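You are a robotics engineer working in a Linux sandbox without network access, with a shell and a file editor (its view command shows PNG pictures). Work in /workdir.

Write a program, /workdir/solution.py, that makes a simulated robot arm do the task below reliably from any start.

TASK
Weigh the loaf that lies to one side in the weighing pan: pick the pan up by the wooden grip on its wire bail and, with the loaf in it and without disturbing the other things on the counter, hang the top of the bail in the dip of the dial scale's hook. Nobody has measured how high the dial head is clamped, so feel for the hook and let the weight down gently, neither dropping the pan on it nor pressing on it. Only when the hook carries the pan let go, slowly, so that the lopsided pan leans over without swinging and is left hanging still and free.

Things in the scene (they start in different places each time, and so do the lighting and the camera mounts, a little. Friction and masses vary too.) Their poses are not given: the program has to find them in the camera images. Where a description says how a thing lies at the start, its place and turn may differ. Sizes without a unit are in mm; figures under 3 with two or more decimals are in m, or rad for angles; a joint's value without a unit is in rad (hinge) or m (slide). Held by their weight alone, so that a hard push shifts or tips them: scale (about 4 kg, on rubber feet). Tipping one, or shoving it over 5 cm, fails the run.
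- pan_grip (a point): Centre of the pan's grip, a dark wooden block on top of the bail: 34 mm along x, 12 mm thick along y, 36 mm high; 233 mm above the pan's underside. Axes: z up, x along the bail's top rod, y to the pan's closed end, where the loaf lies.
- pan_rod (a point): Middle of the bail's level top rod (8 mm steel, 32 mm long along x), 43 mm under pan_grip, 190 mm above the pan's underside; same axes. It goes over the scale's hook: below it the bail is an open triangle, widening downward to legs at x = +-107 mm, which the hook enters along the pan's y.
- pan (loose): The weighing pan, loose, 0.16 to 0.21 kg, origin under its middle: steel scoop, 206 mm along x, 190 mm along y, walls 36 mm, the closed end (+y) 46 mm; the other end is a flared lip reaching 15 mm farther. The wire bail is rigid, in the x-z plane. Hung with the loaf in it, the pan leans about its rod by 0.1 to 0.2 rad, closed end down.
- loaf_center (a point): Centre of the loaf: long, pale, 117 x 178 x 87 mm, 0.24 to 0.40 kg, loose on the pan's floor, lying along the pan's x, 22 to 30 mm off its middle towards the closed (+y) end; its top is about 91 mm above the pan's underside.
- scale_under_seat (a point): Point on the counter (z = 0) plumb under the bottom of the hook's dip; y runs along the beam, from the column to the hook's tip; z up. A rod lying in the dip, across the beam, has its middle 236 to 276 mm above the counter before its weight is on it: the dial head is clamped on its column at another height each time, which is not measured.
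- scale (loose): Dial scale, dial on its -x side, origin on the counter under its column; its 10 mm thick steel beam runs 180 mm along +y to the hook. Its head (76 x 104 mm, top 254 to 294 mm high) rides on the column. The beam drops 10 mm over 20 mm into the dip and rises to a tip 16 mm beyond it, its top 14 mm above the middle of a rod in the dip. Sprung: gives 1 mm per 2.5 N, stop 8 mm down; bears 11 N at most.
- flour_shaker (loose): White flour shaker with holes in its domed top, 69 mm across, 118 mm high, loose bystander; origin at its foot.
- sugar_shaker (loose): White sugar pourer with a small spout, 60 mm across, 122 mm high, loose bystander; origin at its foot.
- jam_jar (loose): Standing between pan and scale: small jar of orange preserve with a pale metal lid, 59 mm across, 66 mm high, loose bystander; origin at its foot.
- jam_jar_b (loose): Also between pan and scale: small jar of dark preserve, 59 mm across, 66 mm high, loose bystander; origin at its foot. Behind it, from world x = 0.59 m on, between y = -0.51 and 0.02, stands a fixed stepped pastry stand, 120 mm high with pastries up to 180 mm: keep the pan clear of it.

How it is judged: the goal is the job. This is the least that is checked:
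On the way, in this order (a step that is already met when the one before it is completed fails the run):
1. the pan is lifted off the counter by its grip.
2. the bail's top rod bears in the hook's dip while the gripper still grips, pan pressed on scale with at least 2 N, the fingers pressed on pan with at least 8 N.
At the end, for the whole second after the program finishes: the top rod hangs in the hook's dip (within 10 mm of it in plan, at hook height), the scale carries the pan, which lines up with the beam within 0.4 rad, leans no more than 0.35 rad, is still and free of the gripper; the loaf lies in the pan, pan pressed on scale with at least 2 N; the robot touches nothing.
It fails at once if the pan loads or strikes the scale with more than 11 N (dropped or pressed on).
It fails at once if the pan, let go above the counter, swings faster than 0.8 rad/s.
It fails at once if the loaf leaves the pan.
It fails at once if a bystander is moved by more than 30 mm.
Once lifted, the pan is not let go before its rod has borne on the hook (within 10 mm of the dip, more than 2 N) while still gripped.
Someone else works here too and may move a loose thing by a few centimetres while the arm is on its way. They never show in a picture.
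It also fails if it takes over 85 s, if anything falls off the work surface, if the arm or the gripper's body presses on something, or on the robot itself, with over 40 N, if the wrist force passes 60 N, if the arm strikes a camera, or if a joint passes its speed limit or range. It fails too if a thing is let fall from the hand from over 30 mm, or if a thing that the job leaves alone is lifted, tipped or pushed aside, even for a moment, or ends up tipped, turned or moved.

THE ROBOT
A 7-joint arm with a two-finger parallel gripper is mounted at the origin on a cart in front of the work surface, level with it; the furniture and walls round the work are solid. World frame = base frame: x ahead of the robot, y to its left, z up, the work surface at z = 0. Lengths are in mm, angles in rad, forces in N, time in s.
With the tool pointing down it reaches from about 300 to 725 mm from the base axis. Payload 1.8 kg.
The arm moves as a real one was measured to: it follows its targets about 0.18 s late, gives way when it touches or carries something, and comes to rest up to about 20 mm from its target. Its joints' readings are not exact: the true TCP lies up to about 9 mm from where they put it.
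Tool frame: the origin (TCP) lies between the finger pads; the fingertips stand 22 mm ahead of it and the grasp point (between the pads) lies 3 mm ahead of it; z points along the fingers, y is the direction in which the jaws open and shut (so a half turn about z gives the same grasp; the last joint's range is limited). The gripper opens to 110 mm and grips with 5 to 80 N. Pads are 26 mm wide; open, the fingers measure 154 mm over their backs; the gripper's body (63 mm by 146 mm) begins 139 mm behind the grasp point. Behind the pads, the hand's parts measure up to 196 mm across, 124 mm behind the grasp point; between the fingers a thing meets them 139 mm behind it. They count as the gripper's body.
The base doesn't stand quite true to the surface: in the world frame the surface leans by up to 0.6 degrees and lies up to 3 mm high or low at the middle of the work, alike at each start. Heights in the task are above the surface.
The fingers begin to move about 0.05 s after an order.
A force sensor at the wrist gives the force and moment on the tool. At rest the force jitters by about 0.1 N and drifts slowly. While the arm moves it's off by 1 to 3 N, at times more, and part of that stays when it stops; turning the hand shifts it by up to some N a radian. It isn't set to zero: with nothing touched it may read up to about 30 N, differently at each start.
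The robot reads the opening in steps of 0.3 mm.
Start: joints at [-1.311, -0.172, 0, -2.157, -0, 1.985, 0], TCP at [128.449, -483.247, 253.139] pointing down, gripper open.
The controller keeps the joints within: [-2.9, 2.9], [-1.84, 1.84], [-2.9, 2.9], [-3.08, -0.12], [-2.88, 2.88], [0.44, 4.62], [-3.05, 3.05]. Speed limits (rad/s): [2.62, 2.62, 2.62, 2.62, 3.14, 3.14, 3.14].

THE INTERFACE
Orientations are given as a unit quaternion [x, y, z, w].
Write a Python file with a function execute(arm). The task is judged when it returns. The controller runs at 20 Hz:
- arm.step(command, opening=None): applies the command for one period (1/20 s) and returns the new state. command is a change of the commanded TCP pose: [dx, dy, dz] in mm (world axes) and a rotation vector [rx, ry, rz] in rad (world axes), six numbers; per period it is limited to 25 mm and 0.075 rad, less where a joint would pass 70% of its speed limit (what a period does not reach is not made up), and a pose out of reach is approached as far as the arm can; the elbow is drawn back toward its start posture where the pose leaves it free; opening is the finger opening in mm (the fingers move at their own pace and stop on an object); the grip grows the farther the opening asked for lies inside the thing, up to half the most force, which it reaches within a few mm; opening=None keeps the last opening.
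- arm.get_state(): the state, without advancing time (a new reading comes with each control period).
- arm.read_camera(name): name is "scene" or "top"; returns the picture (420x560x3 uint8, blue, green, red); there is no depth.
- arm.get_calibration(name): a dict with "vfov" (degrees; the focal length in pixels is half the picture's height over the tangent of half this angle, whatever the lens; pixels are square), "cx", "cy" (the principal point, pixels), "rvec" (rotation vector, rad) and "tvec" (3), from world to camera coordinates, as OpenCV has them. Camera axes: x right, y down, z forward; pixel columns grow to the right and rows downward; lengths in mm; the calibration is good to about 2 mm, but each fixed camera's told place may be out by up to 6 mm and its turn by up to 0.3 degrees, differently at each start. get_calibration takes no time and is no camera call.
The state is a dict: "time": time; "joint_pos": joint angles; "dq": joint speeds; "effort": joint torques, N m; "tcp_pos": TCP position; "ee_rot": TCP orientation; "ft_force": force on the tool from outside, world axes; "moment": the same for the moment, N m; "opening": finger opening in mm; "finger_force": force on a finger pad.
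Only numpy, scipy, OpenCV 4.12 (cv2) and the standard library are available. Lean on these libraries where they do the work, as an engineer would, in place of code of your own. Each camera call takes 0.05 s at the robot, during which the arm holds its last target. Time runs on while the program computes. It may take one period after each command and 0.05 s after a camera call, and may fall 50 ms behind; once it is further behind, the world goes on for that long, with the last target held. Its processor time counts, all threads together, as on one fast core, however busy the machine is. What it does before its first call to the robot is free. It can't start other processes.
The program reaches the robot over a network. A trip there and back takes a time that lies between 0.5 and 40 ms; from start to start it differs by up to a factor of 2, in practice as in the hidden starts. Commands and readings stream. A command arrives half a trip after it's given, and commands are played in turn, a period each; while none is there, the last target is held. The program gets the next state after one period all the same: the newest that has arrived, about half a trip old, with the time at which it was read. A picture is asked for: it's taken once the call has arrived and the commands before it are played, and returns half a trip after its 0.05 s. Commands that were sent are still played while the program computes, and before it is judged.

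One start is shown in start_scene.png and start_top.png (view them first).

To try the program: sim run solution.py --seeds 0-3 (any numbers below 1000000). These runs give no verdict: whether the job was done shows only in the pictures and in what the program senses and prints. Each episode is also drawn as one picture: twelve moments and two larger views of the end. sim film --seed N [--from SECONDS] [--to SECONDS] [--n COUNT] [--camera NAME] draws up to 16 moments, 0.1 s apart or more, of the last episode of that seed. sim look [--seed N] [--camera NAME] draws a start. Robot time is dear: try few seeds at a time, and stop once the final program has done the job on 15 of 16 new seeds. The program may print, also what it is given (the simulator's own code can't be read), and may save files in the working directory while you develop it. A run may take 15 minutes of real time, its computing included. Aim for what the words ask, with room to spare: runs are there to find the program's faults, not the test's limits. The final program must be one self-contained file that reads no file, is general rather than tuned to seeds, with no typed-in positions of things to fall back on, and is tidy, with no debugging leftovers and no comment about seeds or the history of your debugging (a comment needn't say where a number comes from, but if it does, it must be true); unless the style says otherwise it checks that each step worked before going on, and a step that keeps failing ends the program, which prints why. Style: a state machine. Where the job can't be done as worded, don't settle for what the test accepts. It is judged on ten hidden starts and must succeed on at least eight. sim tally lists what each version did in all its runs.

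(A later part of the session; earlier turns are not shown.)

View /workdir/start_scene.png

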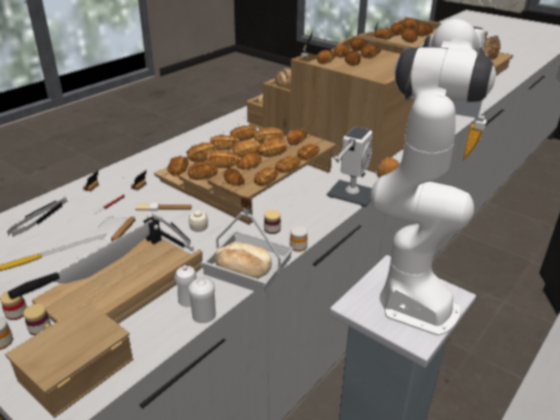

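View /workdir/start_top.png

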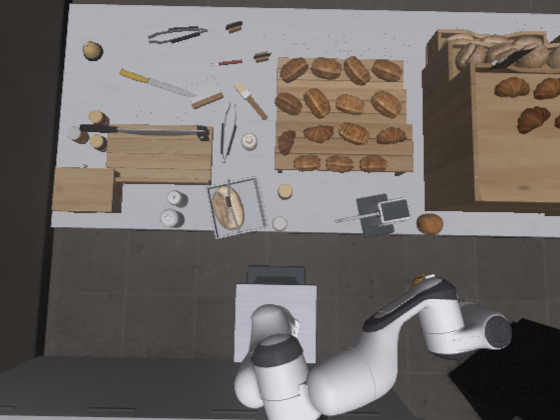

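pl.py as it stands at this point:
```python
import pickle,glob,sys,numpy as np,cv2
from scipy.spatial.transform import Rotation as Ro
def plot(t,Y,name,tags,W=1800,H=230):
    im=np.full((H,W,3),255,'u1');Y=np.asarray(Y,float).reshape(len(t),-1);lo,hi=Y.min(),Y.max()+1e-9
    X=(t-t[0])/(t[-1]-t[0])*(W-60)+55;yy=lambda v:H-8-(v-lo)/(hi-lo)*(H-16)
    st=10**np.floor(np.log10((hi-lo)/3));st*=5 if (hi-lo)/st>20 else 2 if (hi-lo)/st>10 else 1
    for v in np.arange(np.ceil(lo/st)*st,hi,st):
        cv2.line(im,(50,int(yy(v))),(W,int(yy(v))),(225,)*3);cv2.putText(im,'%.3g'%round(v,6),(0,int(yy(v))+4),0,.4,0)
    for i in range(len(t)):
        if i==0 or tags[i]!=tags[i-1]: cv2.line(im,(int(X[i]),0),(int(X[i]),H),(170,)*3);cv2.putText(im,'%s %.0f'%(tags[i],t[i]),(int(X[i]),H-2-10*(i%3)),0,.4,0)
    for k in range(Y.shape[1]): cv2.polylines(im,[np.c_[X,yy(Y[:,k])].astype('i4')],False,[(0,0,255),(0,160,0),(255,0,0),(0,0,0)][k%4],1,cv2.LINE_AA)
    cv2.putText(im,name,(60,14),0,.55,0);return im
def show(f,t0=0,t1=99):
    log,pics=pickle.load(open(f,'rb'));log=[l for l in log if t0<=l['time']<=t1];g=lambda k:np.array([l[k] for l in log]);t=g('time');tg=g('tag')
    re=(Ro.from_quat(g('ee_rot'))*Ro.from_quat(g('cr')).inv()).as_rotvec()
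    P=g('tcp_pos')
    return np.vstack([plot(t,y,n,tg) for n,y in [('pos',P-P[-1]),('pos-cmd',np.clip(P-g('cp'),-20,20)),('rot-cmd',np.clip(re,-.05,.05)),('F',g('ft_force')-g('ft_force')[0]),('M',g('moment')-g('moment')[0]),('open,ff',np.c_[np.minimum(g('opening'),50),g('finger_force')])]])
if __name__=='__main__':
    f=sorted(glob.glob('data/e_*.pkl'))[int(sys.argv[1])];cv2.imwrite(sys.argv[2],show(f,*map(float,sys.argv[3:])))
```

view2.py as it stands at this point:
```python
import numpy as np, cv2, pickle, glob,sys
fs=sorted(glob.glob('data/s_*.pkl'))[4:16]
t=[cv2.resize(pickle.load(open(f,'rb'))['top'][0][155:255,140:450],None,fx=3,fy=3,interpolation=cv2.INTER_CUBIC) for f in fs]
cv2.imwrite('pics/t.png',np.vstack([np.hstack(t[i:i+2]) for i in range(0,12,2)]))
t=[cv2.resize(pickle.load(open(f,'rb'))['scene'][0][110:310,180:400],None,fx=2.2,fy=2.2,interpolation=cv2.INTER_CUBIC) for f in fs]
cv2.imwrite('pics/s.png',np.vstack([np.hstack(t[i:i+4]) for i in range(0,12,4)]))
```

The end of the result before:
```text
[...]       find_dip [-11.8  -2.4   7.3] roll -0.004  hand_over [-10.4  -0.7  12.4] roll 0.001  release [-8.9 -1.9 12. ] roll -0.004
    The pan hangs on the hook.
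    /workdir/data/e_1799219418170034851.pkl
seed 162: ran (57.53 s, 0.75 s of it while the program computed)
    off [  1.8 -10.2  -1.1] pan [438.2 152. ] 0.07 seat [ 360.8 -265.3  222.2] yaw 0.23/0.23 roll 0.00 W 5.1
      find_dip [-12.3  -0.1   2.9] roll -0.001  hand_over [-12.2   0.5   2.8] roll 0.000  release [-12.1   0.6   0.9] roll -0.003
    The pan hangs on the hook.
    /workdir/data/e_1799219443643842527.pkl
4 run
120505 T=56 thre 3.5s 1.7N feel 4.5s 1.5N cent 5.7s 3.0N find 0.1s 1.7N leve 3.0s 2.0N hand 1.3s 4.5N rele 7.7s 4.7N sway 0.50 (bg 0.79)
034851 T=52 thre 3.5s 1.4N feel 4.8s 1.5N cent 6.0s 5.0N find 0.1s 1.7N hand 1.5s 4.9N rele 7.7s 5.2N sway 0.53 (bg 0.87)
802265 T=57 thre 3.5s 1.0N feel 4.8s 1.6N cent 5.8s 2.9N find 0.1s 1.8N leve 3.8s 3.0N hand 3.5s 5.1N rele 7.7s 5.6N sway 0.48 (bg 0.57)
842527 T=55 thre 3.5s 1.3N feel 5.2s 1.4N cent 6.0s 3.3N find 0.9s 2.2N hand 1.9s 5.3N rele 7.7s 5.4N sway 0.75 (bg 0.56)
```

```bash
cd /workdir; cat > ends.py <<'E'
import pickle,glob,cv2,numpy as np,sys
r=[]
for f in sorted(glob.glob('data/e_*.pkl'))[-int(sys.argv[1]):]:
    log,pics=pickle.load(open(f,'rb'))
    s=[p[3] for p in pics if p[1]=='scene'];k=[p[3] for p in pics if p[0]=='hand_over'] or s
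    t=[cv2.resize(x[110:260,255:405],None,fx=3.3,fy=3.3,interpolation=cv2.INTER_CUBIC) for x in ((s[0],k[0],s[-1]) if len(sys.argv)>2 else (s[-1],))]
    cv2.putText(t[0],f[-10:-4],(5,20),0,.7,(0,255,255),2);r.append(np.vstack(t))
r+=[r[0]*0]*(-len(r)%4)
cv2.imwrite('pics/s.png',np.vstack([np.hstack(r[i:i+4]) for i in range(0,len(r),4)]))
E
python3 ends.py 4 x; python3 pl.py -3 pics/a.png 30 70; python3 pl.py -2 pics/b.png 30 70
```

View /workdir/pics/s.png

View /workdir/pics/a.png

View /workdir/pics/b.png

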